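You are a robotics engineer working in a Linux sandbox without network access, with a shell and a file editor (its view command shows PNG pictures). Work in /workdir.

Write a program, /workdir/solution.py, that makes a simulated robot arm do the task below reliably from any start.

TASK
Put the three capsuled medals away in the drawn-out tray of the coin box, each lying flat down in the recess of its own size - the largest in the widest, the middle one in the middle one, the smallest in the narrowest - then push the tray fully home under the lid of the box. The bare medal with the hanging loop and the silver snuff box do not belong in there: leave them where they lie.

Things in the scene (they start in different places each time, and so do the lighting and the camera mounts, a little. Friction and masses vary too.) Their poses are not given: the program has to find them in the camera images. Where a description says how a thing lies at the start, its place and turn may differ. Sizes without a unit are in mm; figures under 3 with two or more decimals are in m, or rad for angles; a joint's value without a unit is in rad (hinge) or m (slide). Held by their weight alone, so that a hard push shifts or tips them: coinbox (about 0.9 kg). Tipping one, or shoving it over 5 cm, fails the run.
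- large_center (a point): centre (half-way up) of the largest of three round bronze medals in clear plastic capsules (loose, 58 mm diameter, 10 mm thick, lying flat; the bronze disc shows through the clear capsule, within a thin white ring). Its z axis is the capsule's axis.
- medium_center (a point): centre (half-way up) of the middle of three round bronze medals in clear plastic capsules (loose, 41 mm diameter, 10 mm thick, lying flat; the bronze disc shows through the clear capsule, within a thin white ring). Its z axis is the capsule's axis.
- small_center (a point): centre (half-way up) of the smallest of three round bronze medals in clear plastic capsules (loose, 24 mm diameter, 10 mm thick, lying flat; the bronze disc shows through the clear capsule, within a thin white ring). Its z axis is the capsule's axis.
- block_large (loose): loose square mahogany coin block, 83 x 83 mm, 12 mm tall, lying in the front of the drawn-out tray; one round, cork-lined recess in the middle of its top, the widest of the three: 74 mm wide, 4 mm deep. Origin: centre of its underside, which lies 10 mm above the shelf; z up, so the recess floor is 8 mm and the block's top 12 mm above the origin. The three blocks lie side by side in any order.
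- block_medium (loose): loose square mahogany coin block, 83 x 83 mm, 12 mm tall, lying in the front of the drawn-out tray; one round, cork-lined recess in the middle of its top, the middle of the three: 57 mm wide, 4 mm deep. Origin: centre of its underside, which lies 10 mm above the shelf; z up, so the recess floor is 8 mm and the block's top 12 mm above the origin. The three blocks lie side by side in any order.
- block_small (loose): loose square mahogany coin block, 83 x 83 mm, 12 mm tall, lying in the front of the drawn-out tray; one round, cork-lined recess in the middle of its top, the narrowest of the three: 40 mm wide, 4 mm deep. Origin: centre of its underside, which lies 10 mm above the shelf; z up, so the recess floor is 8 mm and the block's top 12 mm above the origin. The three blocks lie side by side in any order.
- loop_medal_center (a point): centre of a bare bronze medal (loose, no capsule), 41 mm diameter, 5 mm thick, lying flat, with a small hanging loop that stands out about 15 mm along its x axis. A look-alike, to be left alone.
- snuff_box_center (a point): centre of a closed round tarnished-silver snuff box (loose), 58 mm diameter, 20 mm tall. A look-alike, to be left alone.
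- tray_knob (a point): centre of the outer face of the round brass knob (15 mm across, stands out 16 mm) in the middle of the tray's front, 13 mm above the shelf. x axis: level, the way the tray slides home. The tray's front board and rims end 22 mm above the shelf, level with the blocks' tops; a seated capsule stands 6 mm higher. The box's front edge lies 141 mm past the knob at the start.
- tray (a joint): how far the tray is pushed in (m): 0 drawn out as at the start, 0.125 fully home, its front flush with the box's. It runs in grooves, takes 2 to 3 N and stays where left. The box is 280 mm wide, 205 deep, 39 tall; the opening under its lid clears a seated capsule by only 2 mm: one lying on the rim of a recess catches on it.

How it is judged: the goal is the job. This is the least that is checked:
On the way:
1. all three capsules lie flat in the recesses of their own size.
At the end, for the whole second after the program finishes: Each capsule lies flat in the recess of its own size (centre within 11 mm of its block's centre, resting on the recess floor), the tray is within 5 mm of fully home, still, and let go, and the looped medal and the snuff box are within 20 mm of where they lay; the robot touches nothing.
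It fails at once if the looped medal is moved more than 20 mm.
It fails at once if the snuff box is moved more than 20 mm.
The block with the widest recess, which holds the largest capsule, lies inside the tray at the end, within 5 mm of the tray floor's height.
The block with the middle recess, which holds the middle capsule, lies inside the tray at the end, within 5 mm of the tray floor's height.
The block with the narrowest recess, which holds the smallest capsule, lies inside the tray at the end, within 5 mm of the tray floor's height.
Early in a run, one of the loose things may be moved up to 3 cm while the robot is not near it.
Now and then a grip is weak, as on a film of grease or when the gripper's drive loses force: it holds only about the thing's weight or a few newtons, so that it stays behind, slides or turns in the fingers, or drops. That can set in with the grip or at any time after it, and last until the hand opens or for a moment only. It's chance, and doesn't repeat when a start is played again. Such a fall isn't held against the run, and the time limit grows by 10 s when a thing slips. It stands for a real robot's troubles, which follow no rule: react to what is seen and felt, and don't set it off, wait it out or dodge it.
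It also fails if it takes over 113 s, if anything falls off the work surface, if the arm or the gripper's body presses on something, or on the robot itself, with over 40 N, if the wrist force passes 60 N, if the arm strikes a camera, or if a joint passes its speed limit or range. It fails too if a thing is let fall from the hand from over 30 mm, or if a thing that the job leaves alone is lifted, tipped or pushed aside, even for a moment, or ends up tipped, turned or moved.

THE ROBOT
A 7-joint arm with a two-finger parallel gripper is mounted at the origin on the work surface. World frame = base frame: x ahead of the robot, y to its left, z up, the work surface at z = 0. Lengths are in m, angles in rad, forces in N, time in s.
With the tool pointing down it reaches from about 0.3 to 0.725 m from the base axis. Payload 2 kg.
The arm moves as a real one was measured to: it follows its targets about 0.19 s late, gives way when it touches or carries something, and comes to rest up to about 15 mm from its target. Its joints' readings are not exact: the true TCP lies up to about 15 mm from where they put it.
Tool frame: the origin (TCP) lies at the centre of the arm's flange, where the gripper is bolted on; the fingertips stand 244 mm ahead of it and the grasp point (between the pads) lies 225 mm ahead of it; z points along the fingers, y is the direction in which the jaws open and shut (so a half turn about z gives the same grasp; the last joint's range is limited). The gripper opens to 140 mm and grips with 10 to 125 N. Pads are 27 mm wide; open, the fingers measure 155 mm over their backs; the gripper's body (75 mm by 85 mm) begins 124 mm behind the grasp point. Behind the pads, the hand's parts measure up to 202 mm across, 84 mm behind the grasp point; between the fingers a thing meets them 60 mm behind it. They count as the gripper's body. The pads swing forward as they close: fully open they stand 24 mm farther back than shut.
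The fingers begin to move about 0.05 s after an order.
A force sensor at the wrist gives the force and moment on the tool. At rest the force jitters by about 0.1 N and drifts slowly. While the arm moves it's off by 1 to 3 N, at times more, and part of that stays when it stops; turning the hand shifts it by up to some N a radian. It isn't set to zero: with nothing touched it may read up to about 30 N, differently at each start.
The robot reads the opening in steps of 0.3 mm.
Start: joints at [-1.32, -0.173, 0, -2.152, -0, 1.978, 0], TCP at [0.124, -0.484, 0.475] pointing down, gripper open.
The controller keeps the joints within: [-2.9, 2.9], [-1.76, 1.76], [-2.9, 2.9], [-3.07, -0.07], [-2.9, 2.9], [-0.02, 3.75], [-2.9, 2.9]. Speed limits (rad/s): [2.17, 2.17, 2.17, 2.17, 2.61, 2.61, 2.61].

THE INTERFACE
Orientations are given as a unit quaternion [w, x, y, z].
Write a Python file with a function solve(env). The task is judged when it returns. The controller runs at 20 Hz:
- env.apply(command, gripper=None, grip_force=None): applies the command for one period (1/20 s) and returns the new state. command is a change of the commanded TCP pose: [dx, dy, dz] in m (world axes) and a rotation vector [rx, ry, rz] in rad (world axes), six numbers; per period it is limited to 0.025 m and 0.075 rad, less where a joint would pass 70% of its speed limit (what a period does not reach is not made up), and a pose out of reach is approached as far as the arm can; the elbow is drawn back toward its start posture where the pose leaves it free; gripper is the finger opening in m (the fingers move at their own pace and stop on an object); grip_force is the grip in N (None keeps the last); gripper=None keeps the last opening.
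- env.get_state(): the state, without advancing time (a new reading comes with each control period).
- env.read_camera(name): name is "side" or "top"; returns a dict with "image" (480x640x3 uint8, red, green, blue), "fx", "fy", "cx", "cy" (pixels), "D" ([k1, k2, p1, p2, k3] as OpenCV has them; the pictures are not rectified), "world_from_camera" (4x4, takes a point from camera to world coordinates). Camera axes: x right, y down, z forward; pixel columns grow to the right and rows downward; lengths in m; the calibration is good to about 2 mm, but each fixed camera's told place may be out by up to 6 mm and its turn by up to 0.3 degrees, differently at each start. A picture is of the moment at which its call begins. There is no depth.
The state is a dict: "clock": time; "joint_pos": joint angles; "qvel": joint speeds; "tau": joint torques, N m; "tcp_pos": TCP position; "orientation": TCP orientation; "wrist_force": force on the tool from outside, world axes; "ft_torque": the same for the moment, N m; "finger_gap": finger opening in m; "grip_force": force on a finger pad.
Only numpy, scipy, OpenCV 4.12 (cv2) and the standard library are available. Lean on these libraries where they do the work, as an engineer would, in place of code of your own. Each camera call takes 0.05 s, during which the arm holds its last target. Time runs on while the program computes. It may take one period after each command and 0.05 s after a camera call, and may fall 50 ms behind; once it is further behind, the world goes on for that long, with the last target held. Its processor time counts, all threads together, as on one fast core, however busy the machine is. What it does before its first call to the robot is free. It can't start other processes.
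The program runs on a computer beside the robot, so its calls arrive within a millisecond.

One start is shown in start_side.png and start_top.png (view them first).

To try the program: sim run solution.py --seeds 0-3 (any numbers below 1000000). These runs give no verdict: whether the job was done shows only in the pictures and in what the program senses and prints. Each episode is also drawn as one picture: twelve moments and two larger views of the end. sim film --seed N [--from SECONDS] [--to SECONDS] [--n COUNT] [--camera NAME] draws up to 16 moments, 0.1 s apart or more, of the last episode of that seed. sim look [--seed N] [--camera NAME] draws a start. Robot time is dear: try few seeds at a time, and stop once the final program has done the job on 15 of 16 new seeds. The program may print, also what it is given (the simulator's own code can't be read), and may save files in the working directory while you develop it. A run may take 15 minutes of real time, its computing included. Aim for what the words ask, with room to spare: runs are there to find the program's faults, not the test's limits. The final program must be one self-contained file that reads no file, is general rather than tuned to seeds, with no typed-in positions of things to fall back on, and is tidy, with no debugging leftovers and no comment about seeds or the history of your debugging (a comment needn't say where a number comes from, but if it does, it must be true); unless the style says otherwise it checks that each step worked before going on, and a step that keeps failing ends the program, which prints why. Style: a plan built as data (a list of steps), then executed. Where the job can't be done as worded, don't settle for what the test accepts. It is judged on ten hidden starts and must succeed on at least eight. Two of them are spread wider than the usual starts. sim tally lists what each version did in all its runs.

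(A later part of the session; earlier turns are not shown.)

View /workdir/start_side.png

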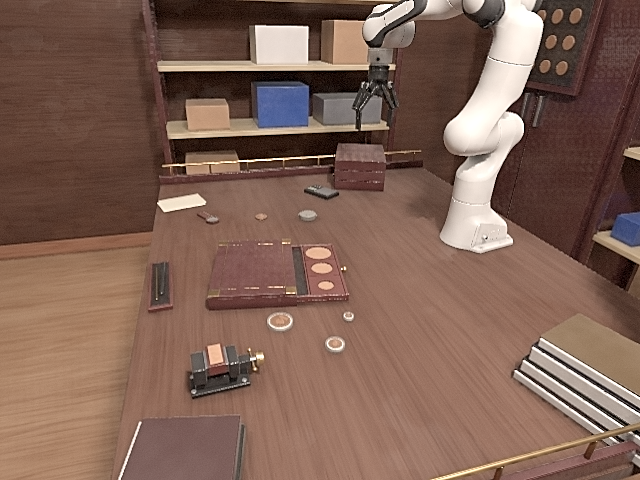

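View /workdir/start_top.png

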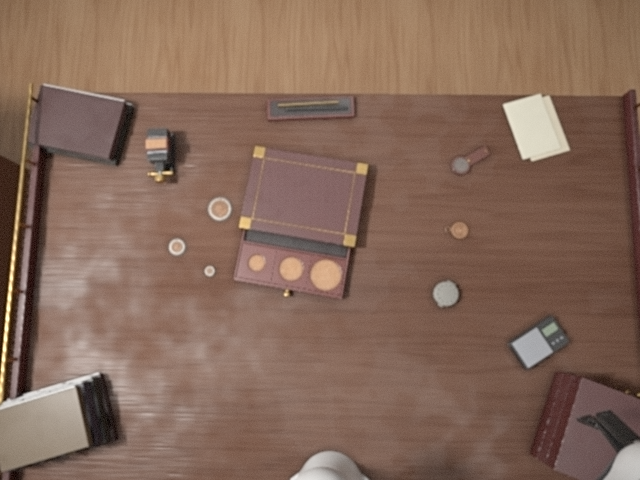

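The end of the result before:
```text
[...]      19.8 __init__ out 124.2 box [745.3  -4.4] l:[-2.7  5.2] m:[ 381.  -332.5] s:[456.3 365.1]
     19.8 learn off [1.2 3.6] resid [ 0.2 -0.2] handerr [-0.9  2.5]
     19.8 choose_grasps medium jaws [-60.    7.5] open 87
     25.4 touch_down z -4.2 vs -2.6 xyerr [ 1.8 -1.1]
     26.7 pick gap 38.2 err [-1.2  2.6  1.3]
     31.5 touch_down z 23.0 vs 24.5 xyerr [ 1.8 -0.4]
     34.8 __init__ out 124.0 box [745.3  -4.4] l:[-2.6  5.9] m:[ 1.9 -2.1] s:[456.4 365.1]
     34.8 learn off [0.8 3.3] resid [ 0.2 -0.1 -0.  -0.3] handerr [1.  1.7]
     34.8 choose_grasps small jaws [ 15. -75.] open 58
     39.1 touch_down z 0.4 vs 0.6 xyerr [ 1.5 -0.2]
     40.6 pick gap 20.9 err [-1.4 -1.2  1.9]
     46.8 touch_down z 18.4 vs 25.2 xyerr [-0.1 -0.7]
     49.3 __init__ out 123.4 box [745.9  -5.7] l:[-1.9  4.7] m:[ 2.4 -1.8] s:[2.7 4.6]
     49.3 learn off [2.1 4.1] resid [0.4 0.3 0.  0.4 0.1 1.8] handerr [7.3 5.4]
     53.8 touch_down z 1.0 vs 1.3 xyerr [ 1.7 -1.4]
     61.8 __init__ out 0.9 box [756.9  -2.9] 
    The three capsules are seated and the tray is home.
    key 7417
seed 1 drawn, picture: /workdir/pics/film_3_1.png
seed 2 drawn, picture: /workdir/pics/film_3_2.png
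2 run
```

View /workdir/pics/film_3_1.png

```bash
cd /workdir; cat > pl.py <<'E'
import pickle,sys,numpy as np
np.set_printoptions(precision=1,suppress=True,linewidth=200)
L,P=pickle.load(open(sys.argv[1],'rb'))
a,b,k=float(sys.argv[2]),float(sys.argv[3]),int(sys.argv[4])
for l in [l for l in L if a<=l[0]<=b][::k]:print(f"{l[0]:.2f} g",l[1]*1e3,'tip',l[2]*1e3,'F',l[3],f"gap {l[4]*1e3:.1f}",'trim',l[5]*1e3,'tilt',l[7][:2]*1e3)
E
python3 pl.py d/r_7417.pkl 38 48 2;python3 pl.py d/r_7417.pkl 53 62 2; python3 -c "import matplotlib"
```

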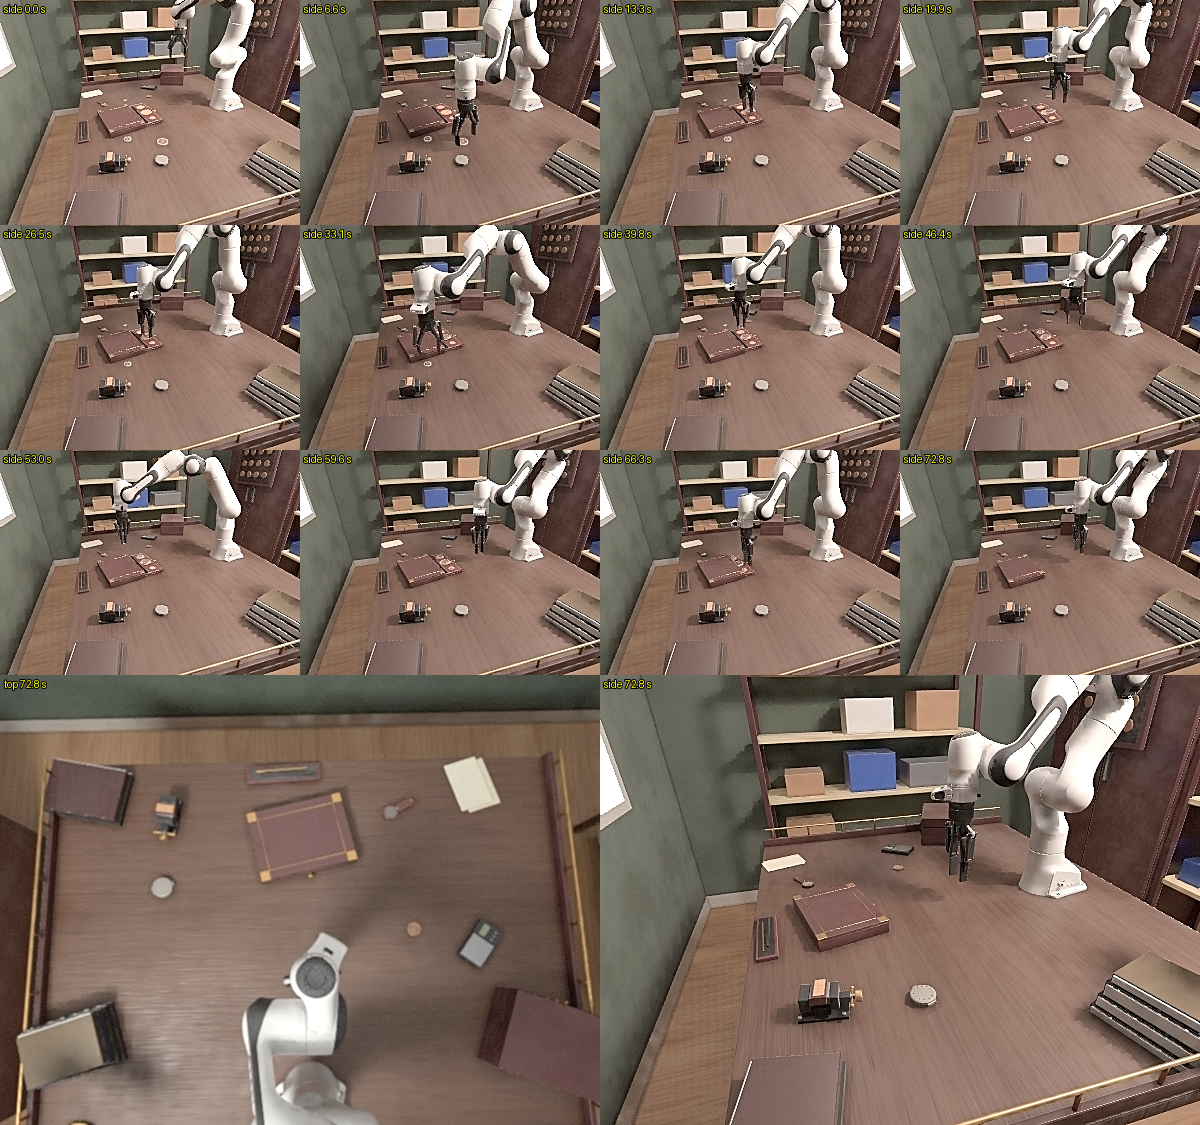

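```text
38.02 g [488.5 142.4  59.4] tip [553.1 161.7  55.7] F [ -1.5 -10.2  -6.1] gap 37.9 trim [ 8.8 23.8  3.7] tilt [ -9.4 -17.5]
38.12 g [470.3 128.2  59.4] tip [522.8 151.4  56.4] F [-1.8 -8.8 -5.7] gap 37.9 trim [ 8.8 23.8  3.7] tilt [-13.1 -18.2]
38.23 g [466.2 107.   59.4] tip [494.8 139.7  56.8] F [ 0.7 -8.7 -7.5] gap 37.9 trim [ 8.8 23.8  3.7] tilt [-16.6 -18.2]
38.33 g [472.8  80.4  59.4] tip [474.4 124.4  57.6] F [-2.4 -9.  -4.9] gap 37.9 trim [ 8.8 23.8  3.7] tilt [-18.2 -17.1]
38.42 g [482.4  52.3  59.4] tip [465.7 103.1  59.1] F [-1.7 -5.9 -6.3] gap 37.9 trim [ 8.8 23.8  3.7] tilt [-17.  -14.1]
38.52 g [492.1  24.2  59.4] tip [467.9  75.8  61.1] F [ 0.9 -8.7 -6.3] gap 37.9 trim [ 8.8 23.8  3.7] tilt [-13.7 -10.9]
38.62 g [501.8  -3.9  59.4] tip [474.4  45.5  62.4] F [ 2.8 -9.5 -7.6] gap 37.9 trim [ 8.8 23.8  3.7] tilt [-8.6 -8.9]
38.73 g [511.5 -32.1  59.4] tip [480.7  15.4  64.1] F [ -0.5 -10.2  -5.8] gap 37.9 trim [ 8.8 23.8  3.7] tilt [-3.9 -8.5]
38.83 g [521.2 -60.2  59.4] tip [489.  -13.4  65.9] F [  2.6 -10.2  -6.1] gap 37.9 trim [ 8.8 23.8  3.7] tilt [  2.7 -10.4]
38.92 g [530.4 -86.8  59.4] tip [498.6 -41.5  67.2] F [-0.2 -8.5 -8.1] gap 37.9 trim [ 8.8 23.8  3.7] tilt [  9.5 -13.6]
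39.02 g [ 537.1 -106.2   59.4] tip [508.9 -68.6  67.7] F [-0.5 -7.4 -6.6] gap 37.9 trim [ 8.8 23.8  3.7] tilt [ 16.2 -15.8]
39.12 g [ 540.1 -114.9   59.4] tip [518.8 -93.8  67.3] F [  1.  -10.4  -6.8] gap 37.9 trim [ 8.8 23.8  3.7] tilt [ 22.1 -18.8]
39.23 g [ 540.6 -116.4   59.4] tip [ 526.2 -112.8   65.9] F [ 1.5 -9.6 -5.8] gap 37.9 trim [ 8.8 23.8  3.7] tilt [ 24.6 -22.1]
39.33 g [ 540.6 -116.4   59.4] tip [ 530.2 -122.7   64. ] F [ 1.  -9.1 -7.2] gap 37.9 trim [ 8.8 23.8  3.7] tilt [ 22.9 -24.6]
39.42 g [ 540.6 -116.4   59.4] tip [ 532.  -125.    62.3] F [ 1.3 -9.9 -7.2] gap 37.9 trim [ 8.8 23.8  3.7] tilt [ 20.8 -25.5]
39.52 g [ 540.6 -116.4   59.4] tip [ 533.  -123.3   61.5] F [ 1.3 -9.4 -7. ] gap 37.9 trim [11. 26.  3.] tilt [ 19.7 -24.9]
39.62 g [ 540.6 -116.4   59.4] tip [ 533.9 -120.6   61.5] F [ 1.9 -9.6 -6.4] gap 37.9 trim [13.1 27.8  2.4] tilt [ 19.9 -23.7]
39.73 g [ 540.6 -116.4   59.4] tip [ 535.4 -118.1   61.6] F [ 1.3 -8.9 -6.6] gap 37.9 trim [14.9 28.7  1.8] tilt [ 20.7 -22.6]
39.83 g [ 540.6 -116.4   59.4] tip [ 537.2 -116.2   61.6] F [ 0.9 -9.  -6.5] gap 37.9 trim [16.2 29.1  1.2] tilt [ 21.4 -21.9]
39.92 g [ 540.6 -116.4   59.4] tip [ 538.8 -115.3   61.1] F [ 1.5 -9.8 -6.5] gap 37.9 trim [17.  28.9  0.6] tilt [ 21.8 -21.5]
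40.02 g [ 540.6 -116.4   58.4] tip [ 540.1 -115.1   60.4] F [ 1.5 -9.8 -6.9] gap 37.9 trim [17.4 28.6  0.4] tilt [ 21.6 -21.1]
40.12 g [ 540.6 -116.4   53.4] tip [ 540.7 -115.3   59.5] F [ 1.2 -9.3 -6.6] gap 37.9 trim [17.5 28.2  0.4] tilt [ 20.8 -20.6]
40.23 g [ 540.6 -116.4   45.8] tip [ 540.3 -115.6   57.7] F [ 1.6 -8.5 -6.4] gap 37.9 trim [17.5 27.9  0.4] tilt [ 17.9 -19.8]
40.33 g [ 540.6 -116.4   40.7] tip [ 538.2 -115.7   53.7] F [ 1.8 -8.9 -6.6] gap 37.9 trim [17.7 27.7  0.4] tilt [ 10.7 -18.4]
40.42 g [ 540.6 -116.4   37.4] tip [ 535.4 -115.5   48.1] F [ 2.2 -9.5 -6.3] gap 37.9 trim [18.5 27.5  0.4] tilt [  0.6 -16.8]
40.52 g [ 540.6 -116.4   35.3] tip [ 533.6 -115.4   42.7] F [ 1.6 -9.2 -7.7] gap 37.9 trim [20.2 27.2  0.4] tilt [ -6.5 -15.8]
40.62 g [ 540.6 -116.4   33.5] tip [ 533.8 -115.5   38.8] F [ 1.9 -9.6 -7.2] gap 37.9 trim [22.1 26.9  0.4] tilt [ -9.2 -15.6]
40.73 g [ 540.6 -116.4   31.7] tip [ 535.2 -115.7   36.4] F [ 1.4 -9.8 -7.3] gap 37.9 trim [24.  26.6  0.4] tilt [ -9.9 -15.5]
40.83 g [ 540.6 -116.4   29.9] tip [ 537.2 -115.9   34.9] F [ 2.  -9.  -6.3] gap 37.9 trim [25.3 26.4  0.4] tilt [ -9.7 -15.4]
40.92 g [ 540.6 -116.4   28.1] tip [ 539.2 -116.2   33.6] F [ 1.7 -9.1 -6. ] gap 37.9 trim [26.1 26.3  0.4] tilt [ -9.3 -15.3]
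41.02 g [ 540.6 -116.4   26.3] tip [ 540.7 -116.4   32. ] F [ 1.9 -9.  -6.3] gap 37.9 trim [26.4 26.3  0.4] tilt [ -9. -15.]
41.12 g [ 540.6 -116.4   24.5] tip [ 541.7 -116.4   30.2] F [ 2.5 -9.4 -6.3] gap 37.9 trim [26.3 26.2  0.4] tilt [ -9.  -14.7]
41.23 g [ 540.6 -116.4   22.7] tip [ 542.1 -116.5   28.2] F [ 1.8 -9.9 -6.5] gap 37.9 trim [26.  26.2  0.4] tilt [ -9.1 -14.2]
41.33 g [ 540.6 -116.4   20.9] tip [ 542.2 -116.4   26.2] F [ 1.6 -9.2 -6.2] gap 37.9 trim [25.6 26.2  0.4] tilt [ -9.3 -13.7]
41.42 g [ 540.6 -116.4   19.1] tip [ 542.2 -116.4   24.7] F [ 0.8 -9.5 -4.4] gap 37.9 trim [25.1 26.2  0.4] tilt [ -9.4 -13.1]
41.52 g [ 540.6 -116.4   17.3] tip [ 542.2 -116.4   24.2] F [ 0.4 -9.4 -4. ] gap 37.9 trim [24.7 26.2  0.4] tilt [ -9.3 -12.3]
41.62 g [ 540.6 -116.4   15.5] tip [ 542.5 -116.4   24.2] F [ 0.5 -9.5 -4. ] gap 37.9 trim [24.2 26.2  0.4] tilt [ -8.5 -11.7]
41.73 g [ 540.6 -116.4   13.7] tip [ 542.8 -116.5   23.7] F [ 0.3 -9.2 -3.2] gap 37.9 trim [23.6 26.2  0.4] tilt [ -7.7 -11.1]
41.83 g [ 540.6 -116.4   11.9] tip [ 542.9 -116.5   22.6] F [ 0.4 -9.9 -3.3] gap 37.9 trim [23.  26.2  0.4] tilt [ -7.4 -10.6]
41.92 g [ 540.6 -116.4   10.1] tip [ 543.  -116.6   21.2] F [ 0.4 -9.4 -2.9] gap 37.9 trim [22.4 26.3  0.4] tilt [ -7.5 -10.1]
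42.02 g [ 540.6 -116.4    8.3] tip [ 542.9 -116.7   19.4] F [ 0.4 -9.1 -3.5] gap 37.9 trim [21.7 26.3  0.4] tilt [-8.1 -9.6]
42.12 g [ 540.6 -116.4   18.8] tip [ 542.8 -116.8   18.8] F [-1.2 -9.3  1.8] gap 37.9 trim [21.4 26.4  0.4] tilt [-8.1 -9. ]
42.23 g [ 540.6 -116.4   19.6] tip [ 543.1 -116.8   19.3] F [ 0.6 -9.7 -2.6] gap 37.9 trim [21.4 26.4  0.4] tilt [-7.2 -8.5]
42.33 g [ 540.6 -116.4   19.6] tip [ 543.4 -116.7   19.7] F [ 0.5 -9.6 -3.4] gap 37.9 trim [21.4 26.4  0.4] tilt [-6.2 -8.1]
42.42 g [ 540.6 -116.4   19.6] tip [ 543.4 -116.7   19.8] F [ 0.6 -9.5 -3.7] gap 37.9 trim [21.  26.4  0.4] tilt [-5.9 -7.6]
42.52 g [ 540.6 -116.4   19.6] tip [ 543.4 -116.7   19.8] F [ 0.6 -9.5 -3.6] gap 37.9 trim [20.2 26.5  0.3] tilt [-5.8 -7. ]
42.62 g [ 540.6 -116.4   19.6] tip [ 543.4 -116.7   19.8] F [ 0.6 -9.6 -3.8] gap 37.9 trim [19.4 26.6  0.3] tilt [-5.8 -6.4]
42.73 g [ 540.6 -116.4   19.6] tip [ 543.4 -116.7   19.8] F [ 0.6 -9.6 -3.5] gap 37.9 trim [18.6 26.6  0.2] tilt [-5.7 -5.9]
42.83 g [ 540.6 -116.4   19.6] tip [ 543.4 -116.7   19.7] F [ 0.6 -9.9 -3.9] gap 37.9 trim [17.8 26.7  0.2] tilt [-5.6 -5.4]
42.92 g [ 540.6 -116.4   19.6] tip [ 543.4 -116.7   19.7] F [  0.5 -10.1  -3.8] gap 37.9 trim [17.  26.8  0.2] tilt [-5.5 -4.9]
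43.02 g [ 540.6 -116.4   19.6] tip [ 543.4 -116.7   19.8] F [ 0.1 -9.9 -3.7] gap 37.9 trim [16.3 26.8  0.1] tilt [-5.3 -4.4]
43.12 g [ 540.6 -116.4   19.6] tip [ 543.4 -116.7   19.8] F [  0.3 -10.   -3.9] gap 37.9 trim [15.5 26.9  0.1] tilt [-5.2 -3.9]
43.23 g [ 540.6 -116.4   19.6] tip [ 543.4 -116.7   19.9] F [ 0.5 -9.6 -4.2] gap 37.9 trim [14.7 27.   0. ] tilt [-5.  -3.5]
43.33 g [ 540.6 -116.4   19.6] tip [ 543.3 -116.6   20.1] F [  1.2 -10.1  -4.3] gap 37.9 trim [13.9 27.  -0.1] tilt [-4.6 -3.1]
43.42 g [ 540.6 -116.4   19.6] tip [ 543.4 -116.6   20.4] F [  1.6 -10.   -4. ] gap 37.9 trim [13.5 27.1 -0.1] tilt [-3.8 -2.8]
43.52 g [ 540.6 -116.4   19.6] tip [ 542.3 -115.7   20. ] F [-0.3 -9.5 -2.6] gap 52.8 trim [13.5 27.1 -0.1] tilt [-5.1 -1.7]
43.62 g [ 540.6 -116.4   19.6] tip [ 542.2 -115.5   20.4] F [ 1.8 -9.7 -3.7] gap 53.1 trim [13.5 27.1 -0.1] tilt [-3.9 -1.6]
43.73 g [ 540.6 -116.4   20.4] tip [ 542.4 -115.4   20.8] F [  1.5 -10.   -4. ] gap 53.1 trim [13.5 27.1 -0.1] tilt [-3.  -1.3]
43.83 g [ 540.6 -116.4   29.5] tip [ 542.5 -115.4   21.1] F [ 1.8 -9.9 -4.5] gap 53.1 trim [13.5 27.1 -0.1] tilt [-2.4 -1. ]
43.92 g [ 540.6 -116.4   46.9] tip [ 543.2 -115.4   22.4] F [  0.8 -10.   -5.8] gap 53.1 trim [13.5 27.1 -0.1] tilt [-0.1 -1. ]
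44.02 g [ 540.6 -116.4   61.2] tip [ 545.6 -115.3   27.7] F [ 2.3 -9.1 -6.4] gap 53.1 trim [13.5 27.1 -0.1] tilt [ 7.8 -1.8]
44.12 g [ 540.6 -116.4   65. ] tip [ 546.  -114.6   38.6] F [ 1.8 -9.6 -6.6] gap 53.1 trim [13.5 27.1 -0.1] tilt [12.1 -1. ]
44.23 g [ 540.3 -116.3   65. ] tip [ 546.1 -113.9   51.6] F [  0.4 -10.1  -5.1] gap 53.1 trim [13.5 27.1 -0.1] tilt [16.9 -0.1]
44.33 g [ 535.4 -113.9   65.2] tip [ 546.6 -113.7   60.8] F [ 1.4 -9.3 -5.1] gap 53.1 trim [13.5 27.1 -0.1] tilt [22.3  0.1]
44.42 g [ 519.3 -106.1   65.9] tip [ 546.4 -113.2   64.4] F [ 1.7 -9.8 -4.9] gap 53.1 trim [13.5 27.1 -0.1] tilt [24.6  0.4]
44.52 g [492.2 -93.   67. ] tip [ 540.5 -110.2   63.2] F [  3.  -10.2  -5.4] gap 53.1 trim [13.5 27.1 -0.1] tilt [18.8  2.6]
44.62 g [460.4 -77.6  68.3] tip [ 524.  -102.2   59.9] F [ 4.2 -9.7 -5. ] gap 53.1 trim [13.5 27.1 -0.1] tilt [3.  7.7]
44.73 g [428.3 -62.1  69.7] tip [498.4 -89.6  58.1] F [ 1.8 -9.7 -7.7] gap 53.1 trim [13.5 27.1 -0.1] tilt [-15.2  12.7]
44.83 g [396.2 -46.6  71. ] tip [468.4 -74.2  59.1] F [  3.5 -10.5  -7.5] gap 53.1 trim [13.5 27.1 -0.1] tilt [-26.4  15.4]
44.92 g [364.2 -31.1  72.3] tip [435.9 -57.5  61.8] F [  1.7 -10.   -7.7] gap 53.1 trim [13.5 27.1 -0.1] tilt [-33.9  14.9]
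45.02 g [333.8 -16.4  73.6] tip [403.2 -41.4  64.9] F [ 3.  -9.3 -8.1] gap 53.1 trim [13.5 27.1 -0.1] tilt [-36.5  10. ]
45.12 g [311.7  -5.6  74.5] tip [372.2 -27.   67.2] F [ 0.9 -8.  -5.4] gap 53.1 trim [13.5 27.1 -0.1] tilt [-31.9   0.7]
45.23 g [301.7  -0.8  74.9] tip [343.7 -14.3  68.6] F [  0.5 -10.   -7.2] gap 53.1 trim [13.5 27.1 -0.1] tilt [-25.7  -7. ]
45.33 g [300.   0.  75.] tip [321.2  -5.7  69.9] F [-0.3 -8.  -7. ] gap 53.1 trim [13.5 27.1 -0.1] tilt [-19.2 -12.2]
45.42 g [300.   0.  75.] tip [309.1  -2.7  71.4] F [-0.5 -9.1 -5.3] gap 53.1 trim [13.5 27.1 -0.1] tilt [ -7.2 -15.1]
45.88 g [300.2  -0.2  75. ] tip [303.5  -2.9  73.6] F [  1.3 -10.   -6.2] gap 62.9 trim [13.5 27.1 -0.1] tilt [ 10.7 -15.7]
45.98 g [304.2  -3.9  74.9] tip [303.6  -2.9  73.6] F [ 1.2 -9.7 -6.2] gap 69.8 trim [13.5 27.1 -0.1] tilt [ 10.7 -15.7]
46.08 g [317.2 -15.7  74.5] tip [303.5  -2.9  73.6] F [ 1.1 -9.3 -6.1] gap 70.2 trim [13.5 27.1 -0.1] tilt [ 10.7 -15.6]
46.18 g [339.1 -35.7  73.8] tip [304.9  -3.9  74.2] F [ 0.1 -8.5 -7.2] gap 70.2 trim [13.5 27.1 -0.1] tilt [ 11.2 -11.5]
46.28 g [364.7 -59.1  73. ] tip [314.5 -11.7  77.4] F [ 0.3 -8.  -7.1] gap 70.2 trim [13.5 27.1 -0.1] tilt [19.3 -7. ]
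46.38 g [390.6 -82.7  72.2] tip [333.8 -27.4  82.4] F [-1.3 -6.9 -6.7] gap 70.2 trim [13.5 27.1 -0.1] tilt [33.3 -2.5]
46.48 g [ 416.5 -106.3   71.4] tip [357.8 -48.1  86.8] F [-0.9 -6.8 -2.1] gap 70.2 trim [13.5 27.1 -0.1] tilt [41.7  3.3]
46.58 g [ 442.3 -129.9   70.6] tip [383.2 -71.3  89. ] F [-1.6 -9.1 -5.6] gap 70.2 trim [13.5 27.1 -0.1] tilt [43.1  8.6]
46.68 g [ 468.2 -153.6   69.8] tip [408.6 -96.3  88.8] F [ 0.3 -9.2 -6.7] gap 70.2 trim [13.5 27.1 -0.1] tilt [39.6  8.9]
46.78 g [ 494.1 -177.2   69. ] tip [ 434.6 -123.2   87.1] F [  0.7 -12.5  -6.4] gap 70.2 trim [13.5 27.1 -0.1] tilt [36.7  0.4]
46.88 g [ 520.  -200.8   68.2] tip [ 461.7 -149.7   84.6] F [-0.2 -8.1 -5.9] gap 70.2 trim [13.5 27.1 -0.1] tilt [38.2 -9.6]
46.98 g [ 545.9 -224.4   67.4] tip [ 488.8 -174.8   81.9] F [-1.  -8.7 -4.8] gap 70.2 trim [13.5 27.1 -0.1] tilt [ 40.9 -16.6]
47.08 g [ 571.8 -248.1   66.6] tip [ 513.8 -198.9   79.7] F [ 1.1 -7.9 -5.9] gap 70.2 trim [13.5 27.1 -0.1] tilt [ 37.3 -20.1]
47.18 g [ 596.3 -270.4   65.8] tip [ 538.  -223.4   78.5] F [ -0.1 -10.   -6.5] gap 70.2 trim [13.5 27.1 -0.1] tilt [ 32.3 -23.1]
47.28 g [ 614.1 -286.7   65.3] tip [ 562.  -247.2   78. ] F [-0.3 -8.8 -4.3] gap 70.2 trim [13.5 27.1 -0.1] tilt [ 27.6 -25.4]
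47.38 g [ 622.1 -294.1   65. ] tip [ 584.3 -268.4   76.7] F [  0.9 -11.9  -4.5] gap 70.2 trim [13.5 27.1 -0.1] tilt [ 23.6 -26.5]
47.48 g [ 623.5 -295.3   65. ] tip [ 601.5 -284.2   73.3] F [  2.3 -11.8  -5.7] gap 70.2 trim [13.5 27.1 -0.1] tilt [ 20.4 -26.6]
47.58 g [ 623.5 -295.3   65. ] tip [ 611.8 -293.1   68.3] F [  0.8 -12.1  -6.8] gap 70.2 trim [13.5 27.1 -0.1] tilt [ 17.7 -25.8]
47.68 g [ 623.5 -295.3   65. ] tip [ 616.8 -295.7   64.2] F [  0.1 -10.5  -6.4] gap 70.2 trim [13.5 27.1 -0.1] tilt [ 15.9 -23.7]
47.78 g [ 623.5 -295.3   65. ] tip [ 619.3 -294.9   62.5] F [-0.4 -9.3 -5.9] gap 70.2 trim [15.2 27.1  0.3] tilt [ 15.3 -21.2]
47.88 g [ 623.5 -295.3   65. ] tip [ 620.9 -293.4   63.2] F [-0.3 -9.7 -6. ] gap 70.2 trim [16.3 26.9  0.9] tilt [ 15.7 -18.9]
47.98 g [ 623.5 -295.3   65. ] tip [ 622.4 -292.2   64.9] F [ 0.1 -9.7 -5.5] gap 70.2 trim [16.9 26.3  1.3] tilt [ 17.  -16.9]
53.03 g [ 602.6 -272.3   58.2] tip [ 625.7 -294.1   62. ] F [-0.  -9.8 -5.9] gap 21.2 trim [10.5 22.6  3.5] tilt [26.4  2.8]
53.13 g [ 583.8 -251.6   58.2] tip [ 617.6 -286.4   58.1] F [ 0.1 -9.4 -5.8] gap 21.2 trim [10.5 22.6  3.5] tilt [14.2 11.4]
53.23 g [ 564.  -229.8   58.2] tip [ 606.  -273.3   54.5] F [  1.3 -11.2  -7.2] gap 21.2 trim [10.5 22.6  3.5] tilt [ 6.2 18.7]
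53.33 g [ 544.1 -207.9   58.2] tip [ 591.5 -254.9   52.6] F [  0.3 -11.8  -5.8] gap 21.2 trim [10.5 22.6  3.5] tilt [ 2.4 22. ]
53.43 g [ 524.2 -186.1   58.2] tip [ 574.2 -232.3   52.6] F [ -0.9 -10.3  -5.1] gap 21.2 trim [10.5 22.6  3.5] tilt [-0.9 23.9]
53.53 g [ 504.4 -164.2   58.2] tip [ 554.9 -207.9   53.7] F [ 0.4 -8.6 -5.6] gap 21.2 trim [10.5 22.6  3.5] tilt [-4.  25.1]
53.63 g [ 484.5 -142.4   58.2] tip [ 534.1 -183.7   54.7] F [ -0.2 -10.   -6.9] gap 21.2 trim [10.5 22.6  3.5] tilt [-7.1 25.9]
53.73 g [ 464.9 -120.5   58.2] tip [ 512.5 -160.4   55.3] F [-0.5 -7.9 -5.9] gap 21.2 trim [10.5 22.6  3.5] tilt [-10.3  26. ]
53.83 g [448.9 -98.2  58.2] tip [ 490.6 -138.1   55.5] F [  0.6 -10.4  -7.4] gap 21.2 trim [10.5 22.6  3.5] tilt [-14.1  24.7]
53.93 g [443.4 -74.7  58.2] tip [ 469.6 -116.3   55.5] F [ -0.8 -11.   -6.2] gap 21.2 trim [10.5 22.6  3.5] tilt [-18.   21.8]
54.03 g [450.2 -49.7  58.2] tip [453.  -94.1  56. ] F [ -2.  -10.5  -5.9] gap 21.2 trim [10.5 22.6  3.5] tilt [-20.3  16.7]
54.13 g [463.6 -23.9  58.2] tip [445.2 -70.9  57.5] F [ -2.3 -12.7  -6.5] gap 21.2 trim [10.5 22.6  3.5] tilt [-18.9  10.3]
54.23 g [477.9   1.9  58.2] tip [447.8 -46.2  60. ] F [-2.4 -9.2 -4.2] gap 21.2 trim [10.5 22.6  3.5] tilt [-13.5   5.1]
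54.33 g [491.4  26.4  58.2] tip [455.6 -20.3  62.4] F [-0.3 -8.9 -6.3] gap 21.2 trim [10.5 22.6  3.5] tilt [-5.6  2.4]
54.43 g [501.2  44.2  58.2] tip [466.8   5.8  65.3] F [  0.1 -10.1  -5.1] gap 21.2 trim [10.5 22.6  3.5] tilt [3.8 3.4]
54.53 g [505.6  52.2  58.2] tip [479.3  29.6  67.1] F [ 0.5 -9.2 -5.9] gap 21.2 trim [10.5 22.6  3.5] tilt [12.4  6.5]
54.63 g [506.4  53.6  58.2] tip [489.4  46.9  66.9] F [-0.2 -8.3 -6.9] gap 21.2 trim [10.5 22.6  3.5] tilt [16.5  9.6]
54.73 g [506.4  53.6  58.2] tip [495.2  55.3  65. ] F [ 0.4 -9.3 -6.1] gap 21.2 trim [10.5 22.6  3.5] tilt [15.9 12.4]
54.83 g [506.4  53.6  58.2] tip [497.4  57.1  62.8] F [ 0.1 -9.8 -6.3] gap 21.2 trim [10.5 22.6  3.5] tilt [13.  14.1]
54.93 g [506.4  53.6  58.2] tip [498.2  55.7  61.4] F [ -0.3 -10.2  -6.7] gap 21.2 trim [12.7 21.7  2.4] tilt [10.9 14.4]
55.03 g [506.4  53.6  58.2] tip [498.9  53.7  60.9] F [-0.2 -9.7 -6. ] gap 21.2 trim [15.  21.3  1.5] tilt [10.5 13.8]
55.13 g [506.4  53.6  58.2] tip [500.3  52.5  60.8] F [-0.3 -9.8 -5.9] gap 21.2 trim [17.  21.3  0.8] tilt [11.  13.3]
55.23 g [506.4  53.6  58.2] tip [502.1  52.1  60.5] F [-0.3 -9.7 -6.5] gap 21.2 trim [18.5 21.7  0.1] tilt [11.5 13.2]
55.33 g [506.4  53.6  58.2] tip [503.9  52.4  60. ] F [ 0.3 -9.6 -5.9] gap 21.2 trim [19.6 22.1 -0.6] tilt [11.5 13.5]
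55.43 g [506.4  53.6  57.2] tip [505.4  52.9  59.2] F [ -0.4 -10.3  -5.5] gap 21.2 trim [20.2 22.4 -0.8] tilt [11.  13.9]
55.53 g [506.4  53.6  52.2] tip [506.3  53.5  58.3] F [  0.1 -10.   -6.2] gap 21.2 trim [20.4 22.5 -0.8] tilt [ 9.9 14.1]
55.63 g [506.4  53.6  44.8] tip [506.   53.7  56.4] F [-0.3 -9.4 -5.9] gap 21.2 trim [20.4 22.6 -0.8] tilt [ 6.6 13.8]
55.73 g [506.4  53.6  39.9] tip [504.6  53.5  52.5] F [ -0.9 -10.   -6. ] gap 21.2 trim [20.7 22.5 -0.8] tilt [ 0.9 13. ]
55.83 g [506.4  53.6  36.7] tip [504.5  53.4  47.2] F [  0.1 -10.4  -6.2] gap 21.2 trim [21.2 22.6 -0.8] tilt [-1.7 12.8]
55.93 g [506.4  53.6  34.7] tip [504.7  53.4  41.7] F [-0.5 -9.1 -7.1] gap 21.2 trim [21.7 22.6 -0.8] tilt [-3.6 12.9]
56.03 g [506.4  53.6  32.9] tip [504.7  53.4  37.3] F [-0.7 -9.8 -6. ] gap 21.2 trim [22.2 22.7 -0.8] tilt [-5.2 13.1]
56.13 g [506.4  53.6  31.1] tip [504.7  53.4  34.4] F [-0.3 -9.8 -6.1] gap 21.2 trim [22.6 22.7 -0.8] tilt [-6.1 13.1]
56.23 g [506.4  53.6  29.3] tip [505.1  53.4  32.7] F [  0.  -10.   -5.8] gap 21.2 trim [23.1 22.8 -0.8] tilt [-6.1 13.1]
56.33 g [506.4  53.6  27.5] tip [505.5  53.5  31.4] F [-0.5 -9.7 -6.1] gap 21.2 trim [23.4 22.8 -0.8] tilt [-5.7 13. ]
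56.43 g [506.4  53.6  25.7] tip [506.   53.6  30.1] F [ -0.2 -10.3  -6. ] gap 21.2 trim [23.6 22.9 -0.8] tilt [-5.3 13. ]
56.53 g [506.4  53.6  23.9] tip [506.4  53.7  28.5] F [ -0.2 -10.3  -6.7] gap 21.2 trim [23.7 22.8 -0.8] tilt [-5.1 12.9]
56.63 g [506.4  53.6  22.1] tip [506.6  53.7  26.7] F [ -0.4 -10.2  -6.5] gap 21.2 trim [23.7 22.8 -0.8] tilt [-5.1 12.9]
56.73 g [506.4  53.6  20.3] tip [506.7  53.6  24.9] F [-0.1 -9.7 -6. ] gap 21.2 trim [23.6 22.8 -0.8] tilt [-5.2 12.8]
56.83 g [506.4  53.6  18.5] tip [506.8  53.6  23.3] F [-1.1 -9.9 -4.5] gap 21.2 trim [23.5 22.8 -0.8] tilt [-5.6 12.6]
56.93 g [506.4  53.6  16.7] tip [506.5  53.5  22.4] F [-1.4 -9.9 -3.7] gap 21.2 trim [23.4 22.8 -0.8] tilt [-6.5 12.2]
57.03 g [506.4  53.6  14.9] tip [506.6  53.5  21.7] F [-1.7 -9.9 -3.7] gap 21.2 trim [23.4 22.8 -0.8] tilt [-6.5 11.8]
57.13 g [506.4  53.6  13.1] tip [506.8  53.5  20.8] F [ -1.4 -10.   -3.9] gap 21.2 trim [23.3 22.8 -0.8] tilt [-6.2 11.6]
57.23 g [506.4  53.6  11.3] tip [506.9  53.4  19.5] F [-1.9 -9.1 -4.3] gap 21.2 trim [23.2 22.9 -0.8] tilt [-6.2 11.4]
57.33 g [506.4  53.6   9.5] tip [507.   53.4  18.1] F [-2.5 -9.5  0.4] gap 21.2 trim [23.1 22.9 -0.8] tilt [-6.2 11.2]
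57.43 g [506.4  53.6  18.9] tip [507.1  53.4  18.1] F [-2.7 -9.8 -0.2] gap 21.2 trim [23.1 22.9 -0.8] tilt [-6.  10.8]
57.53 g [506.4  53.6  18.9] tip [507.7  53.4  18.4] F [-2.6 -9.6 -2.3] gap 21.2 trim [23.1 22.9 -0.8] tilt [-5.1 10.5]
57.63 g [506.4  53.6  18.9] tip [507.7  53.4  18.4] F [-2.8 -9.6 -2.1] gap 21.2 trim [23.1 22.9 -0.8] tilt [-5.  10.2]
57.73 g [506.4  53.6  18.9] tip [507.6  53.3  18.4] F [-3.1 -9.4 -2. ] gap 31.0 trim [23.1 22.9 -0.8] tilt [-5.1  9.8]
57.83 g [506.4  53.6  18.9] tip [508.   53.3  18.6] F [-2.4 -9.4 -2.3] gap 36.0 trim [23.1 22.9 -0.8] tilt [-4.4  9.5]
57.93 g [506.4  53.6  18.9] tip [508.1  53.3  18.6] F [-2.4 -9.6 -3.1] gap 36.0 trim [23.1 22.9 -0.8] tilt [-4.3  9.1]
58.03 g [506.4  53.6  22.7] tip [508.   53.3  18.6] F [-2.5 -9.6 -3. ] gap 36.0 trim [23.1 22.9 -0.8] tilt [-4.3  8.7]
58.13 g [506.4  53.6  37.3] tip [508.2  53.3  18.7] F [-2.9 -9.7 -3.7] gap 36.0 trim [23.1 22.9 -0.8] tilt [-4.   8.4]
58.23 g [506.4  53.6  55. ] tip [509.6  53.4  20.9] F [-2.2 -9.2 -7.6] gap 36.0 trim [23.1 22.9 -0.8] tilt [-0.5  8.3]
58.33 g [506.4  53.6  64.2] tip [514.1  53.5  29.8] F [ 0.4 -8.5 -7.7] gap 36.0 trim [23.1 22.9 -0.8] tilt [7.2 7.9]
58.43 g [506.4  53.6  65. ] tip [517.9  53.2  43.7] F [ -0.2 -10.2  -4.7] gap 36.0 trim [23.1 22.9 -0.8] tilt [12.1  6.6]
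58.53 g [504.5  53.1  65.1] tip [520.5  53.   55.8] F [ 0.4 -9.5 -4.5] gap 36.0 trim [23.1 22.9 -0.8] tilt [19.3  5.6]
58.63 g [493.9  50.4  65.6] tip [521.   52.8  61.7] F [  0.  -10.7  -4.8] gap 36.0 trim [23.1 22.9 -0.8] tilt [23.3  5. ]
58.73 g [470.1  44.2  66.8] tip [519.   52.   62.8] F [  1.9 -10.3  -4.4] gap 36.0 trim [23.1 22.9 -0.8] tilt [22.5  4.3]
58.83 g [437.6  35.7  68.3] tip [508.2  48.6  60.4] F [ 2.6 -9.  -6.8] gap 36.0 trim [23.1 22.9 -0.8] tilt [12.5  1.9]
58.93 g [403.2  26.8  70. ] tip [486.1  42.1  57.8] F [ 1.  -8.7 -6.6] gap 36.0 trim [23.1 22.9 -0.8] tilt [-3.5 -2.1]
59.03 g [368.8  17.9  71.7] tip [456.   33.5  57.5] F [  0.7 -10.8  -6.8] gap 36.0 trim [23.1 22.9 -0.8] tilt [-17.7  -6. ]
59.13 g [336.2   9.4  73.2] tip [422.9  24.4  59.8] F [ 0.3 -9.4 -5.3] gap 36.0 trim [23.1 22.9 -0.8] tilt [-24.1  -7.6]
59.23 g [312.5   3.2  74.4] tip [390.  16.  63.] F [-3.1 -9.5 -6.6] gap 36.0 trim [23.1 22.9 -0.8] tilt [-22.   -5.9]
59.33 g [301.8   0.5  74.9] tip [358.1   8.9  65.9] F [ -1.6 -10.   -4.7] gap 36.0 trim [23.1 22.9 -0.8] tilt [-20.5  -2.1]
59.43 g [300.   0.  75.] tip [333.5   4.5  68.4] F [ -2.  -10.7  -6. ] gap 36.0 trim [23.1 22.9 -0.8] tilt [-15.4   2. ]
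59.53 g [300.   0.  75.] tip [320.1   3.   70.3] F [-1.4 -9.9 -6. ] gap 36.0 trim [23.1 22.9 -0.8] tilt [-3.9  4.1]
59.83 g [300.1  -0.   75. ] tip [313.3   3.1  72.5] F [-0.8 -9.7 -6.2] gap 45.8 trim [23.1 22.9 -0.8] tilt [12.8  4.8]
59.93 g [301.9  -0.7  74.9] tip [313.3   3.1  72.5] F [-0.2 -9.8 -6.1] gap 49.9 trim [23.1 22.9 -0.8] tilt [12.8  4.8]
60.03 g [307.5  -2.7  74.5] tip [313.3   2.9  72.5] F [-0.7 -9.7 -6. ] gap 49.9 trim [23.1 22.9 -0.8] tilt [12.8  4.8]
60.13 g [317.2  -6.1  73.8] tip [313.4   1.   72.5] F [-1.4 -9.4 -6.7] gap 49.9 trim [23.1 22.9 -0.8] tilt [12.9  4.7]
60.23 g [328.4 -10.   73. ] tip [315.1  -3.   73.2] F [ -1.5 -10.8  -5.3] gap 49.9 trim [23.1 22.9 -0.8] tilt [13.2  3.1]
60.33 g [339.8 -14.1  72.2] tip [320.6  -8.4  74.8] F [ 0.  -9.6 -7.2] gap 49.9 trim [23.1 22.9 -0.8] tilt [13.6 -1.6]
60.43 g [351.2 -18.1  71.4] tip [330.  -13.5  76.5] F [ -0.5 -10.6  -7.7] gap 49.9 trim [23.1 22.9 -0.8] tilt [16.3 -5.9]
60.53 g [362.5 -22.1  70.6] tip [341.  -18.4  77.2] F [ -0.8 -10.8  -6.4] gap 49.9 trim [23.1 22.9 -0.8] tilt [17.5 -9.7]
60.63 g [373.9 -26.1  69.8] tip [352.1 -23.1  76.8] F [-0.4 -9.1 -5.7] gap 49.9 trim [23.1 22.9 -0.8] tilt [ 16.3 -12.6]
60.73 g [385.3 -30.1  69. ] tip [363.1 -27.6  75.9] F [ 0.1 -7.9 -4.9] gap 49.9 trim [23.1 22.9 -0.8] tilt [ 13.8 -14.9]
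60.83 g [396.6 -34.2  68.2] tip [374.1 -31.9  74.8] F [ 1.3 -9.1 -4.3] gap 49.9 trim [23.1 22.9 -0.8] tilt [ 10.9 -16.6]
60.93 g [408.  -38.2  67.4] tip [385.1 -36.   73.7] F [ 2.6 -9.1 -6.4] gap 49.9 trim [23.1 22.9 -0.8] tilt [  8.3 -17.1]
61.03 g [419.4 -42.2  66.6] tip [396.1 -39.6  72.8] F [ 0.9 -9.2 -6.7] gap 49.9 trim [23.1 22.9 -0.8] tilt [  6.1 -16.1]
61.13 g [430.1 -46.   65.8] tip [407.2 -42.9  72. ] F [ 1.3 -8.6 -5.4] gap 49.9 trim [23.1 22.9 -0.8] tilt [  4.5 -13.7]
61.23 g [438.  -48.8  65.3] tip [418.4 -45.8  71.2] F [ 1.5 -9.3 -6.1] gap 49.9 trim [23.1 22.9 -0.8] tilt [  3.9 -10.3]
61.33 g [441.5 -50.   65. ] tip [428.9 -48.2  70.1] F [  3.6 -12.   -6.2] gap 49.9 trim [23.1 22.9 -0.8] tilt [ 3.7 -6.3]
61.43 g [442.1 -50.2  65. ] tip [436.9 -49.8  68.6] F [ 2.9 -9.9 -6.8] gap 49.9 trim [23.1 22.9 -0.8] tilt [ 2.6 -2.2]
61.53 g [442.1 -50.2  65. ] tip [441.5 -50.2  66.8] F [  2.7 -11.4  -6.3] gap 49.9 trim [23.1 22.9 -0.8] tilt [0.3 0.7]
61.63 g [442.1 -50.2  65. ] tip [443.3 -50.   65.3] F [  2.5 -10.5  -6.1] gap 49.9 trim [23.1 22.9 -0.8] tilt [-2.   2.4]
61.73 g [442.1 -50.2  64. ] tip [443.7 -49.9  64.7] F [  2.9 -10.4  -5.9] gap 49.9 trim [22.7 22.9 -0.9] tilt [-3.1  2.9]
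61.83 g [442.1 -50.2  59. ] tip [443.6 -49.9  64.6] F [  2.8 -10.2  -5.6] gap 49.9 trim [22.3 22.8 -0.9] tilt [-3.2  3. ]
61.93 g [442.1 -50.2  51. ] tip [443.3 -50.   63.9] F [ 2.5 -9.6 -5.5] gap 49.9 trim [21.9 22.7 -0.9] tilt [-4.4  3.4]
Traceback (most recent call last):
  File "<string>", line 1, in <module>
    import matplotlib
ModuleNotFoundError: No module named 'matplotlib'
```

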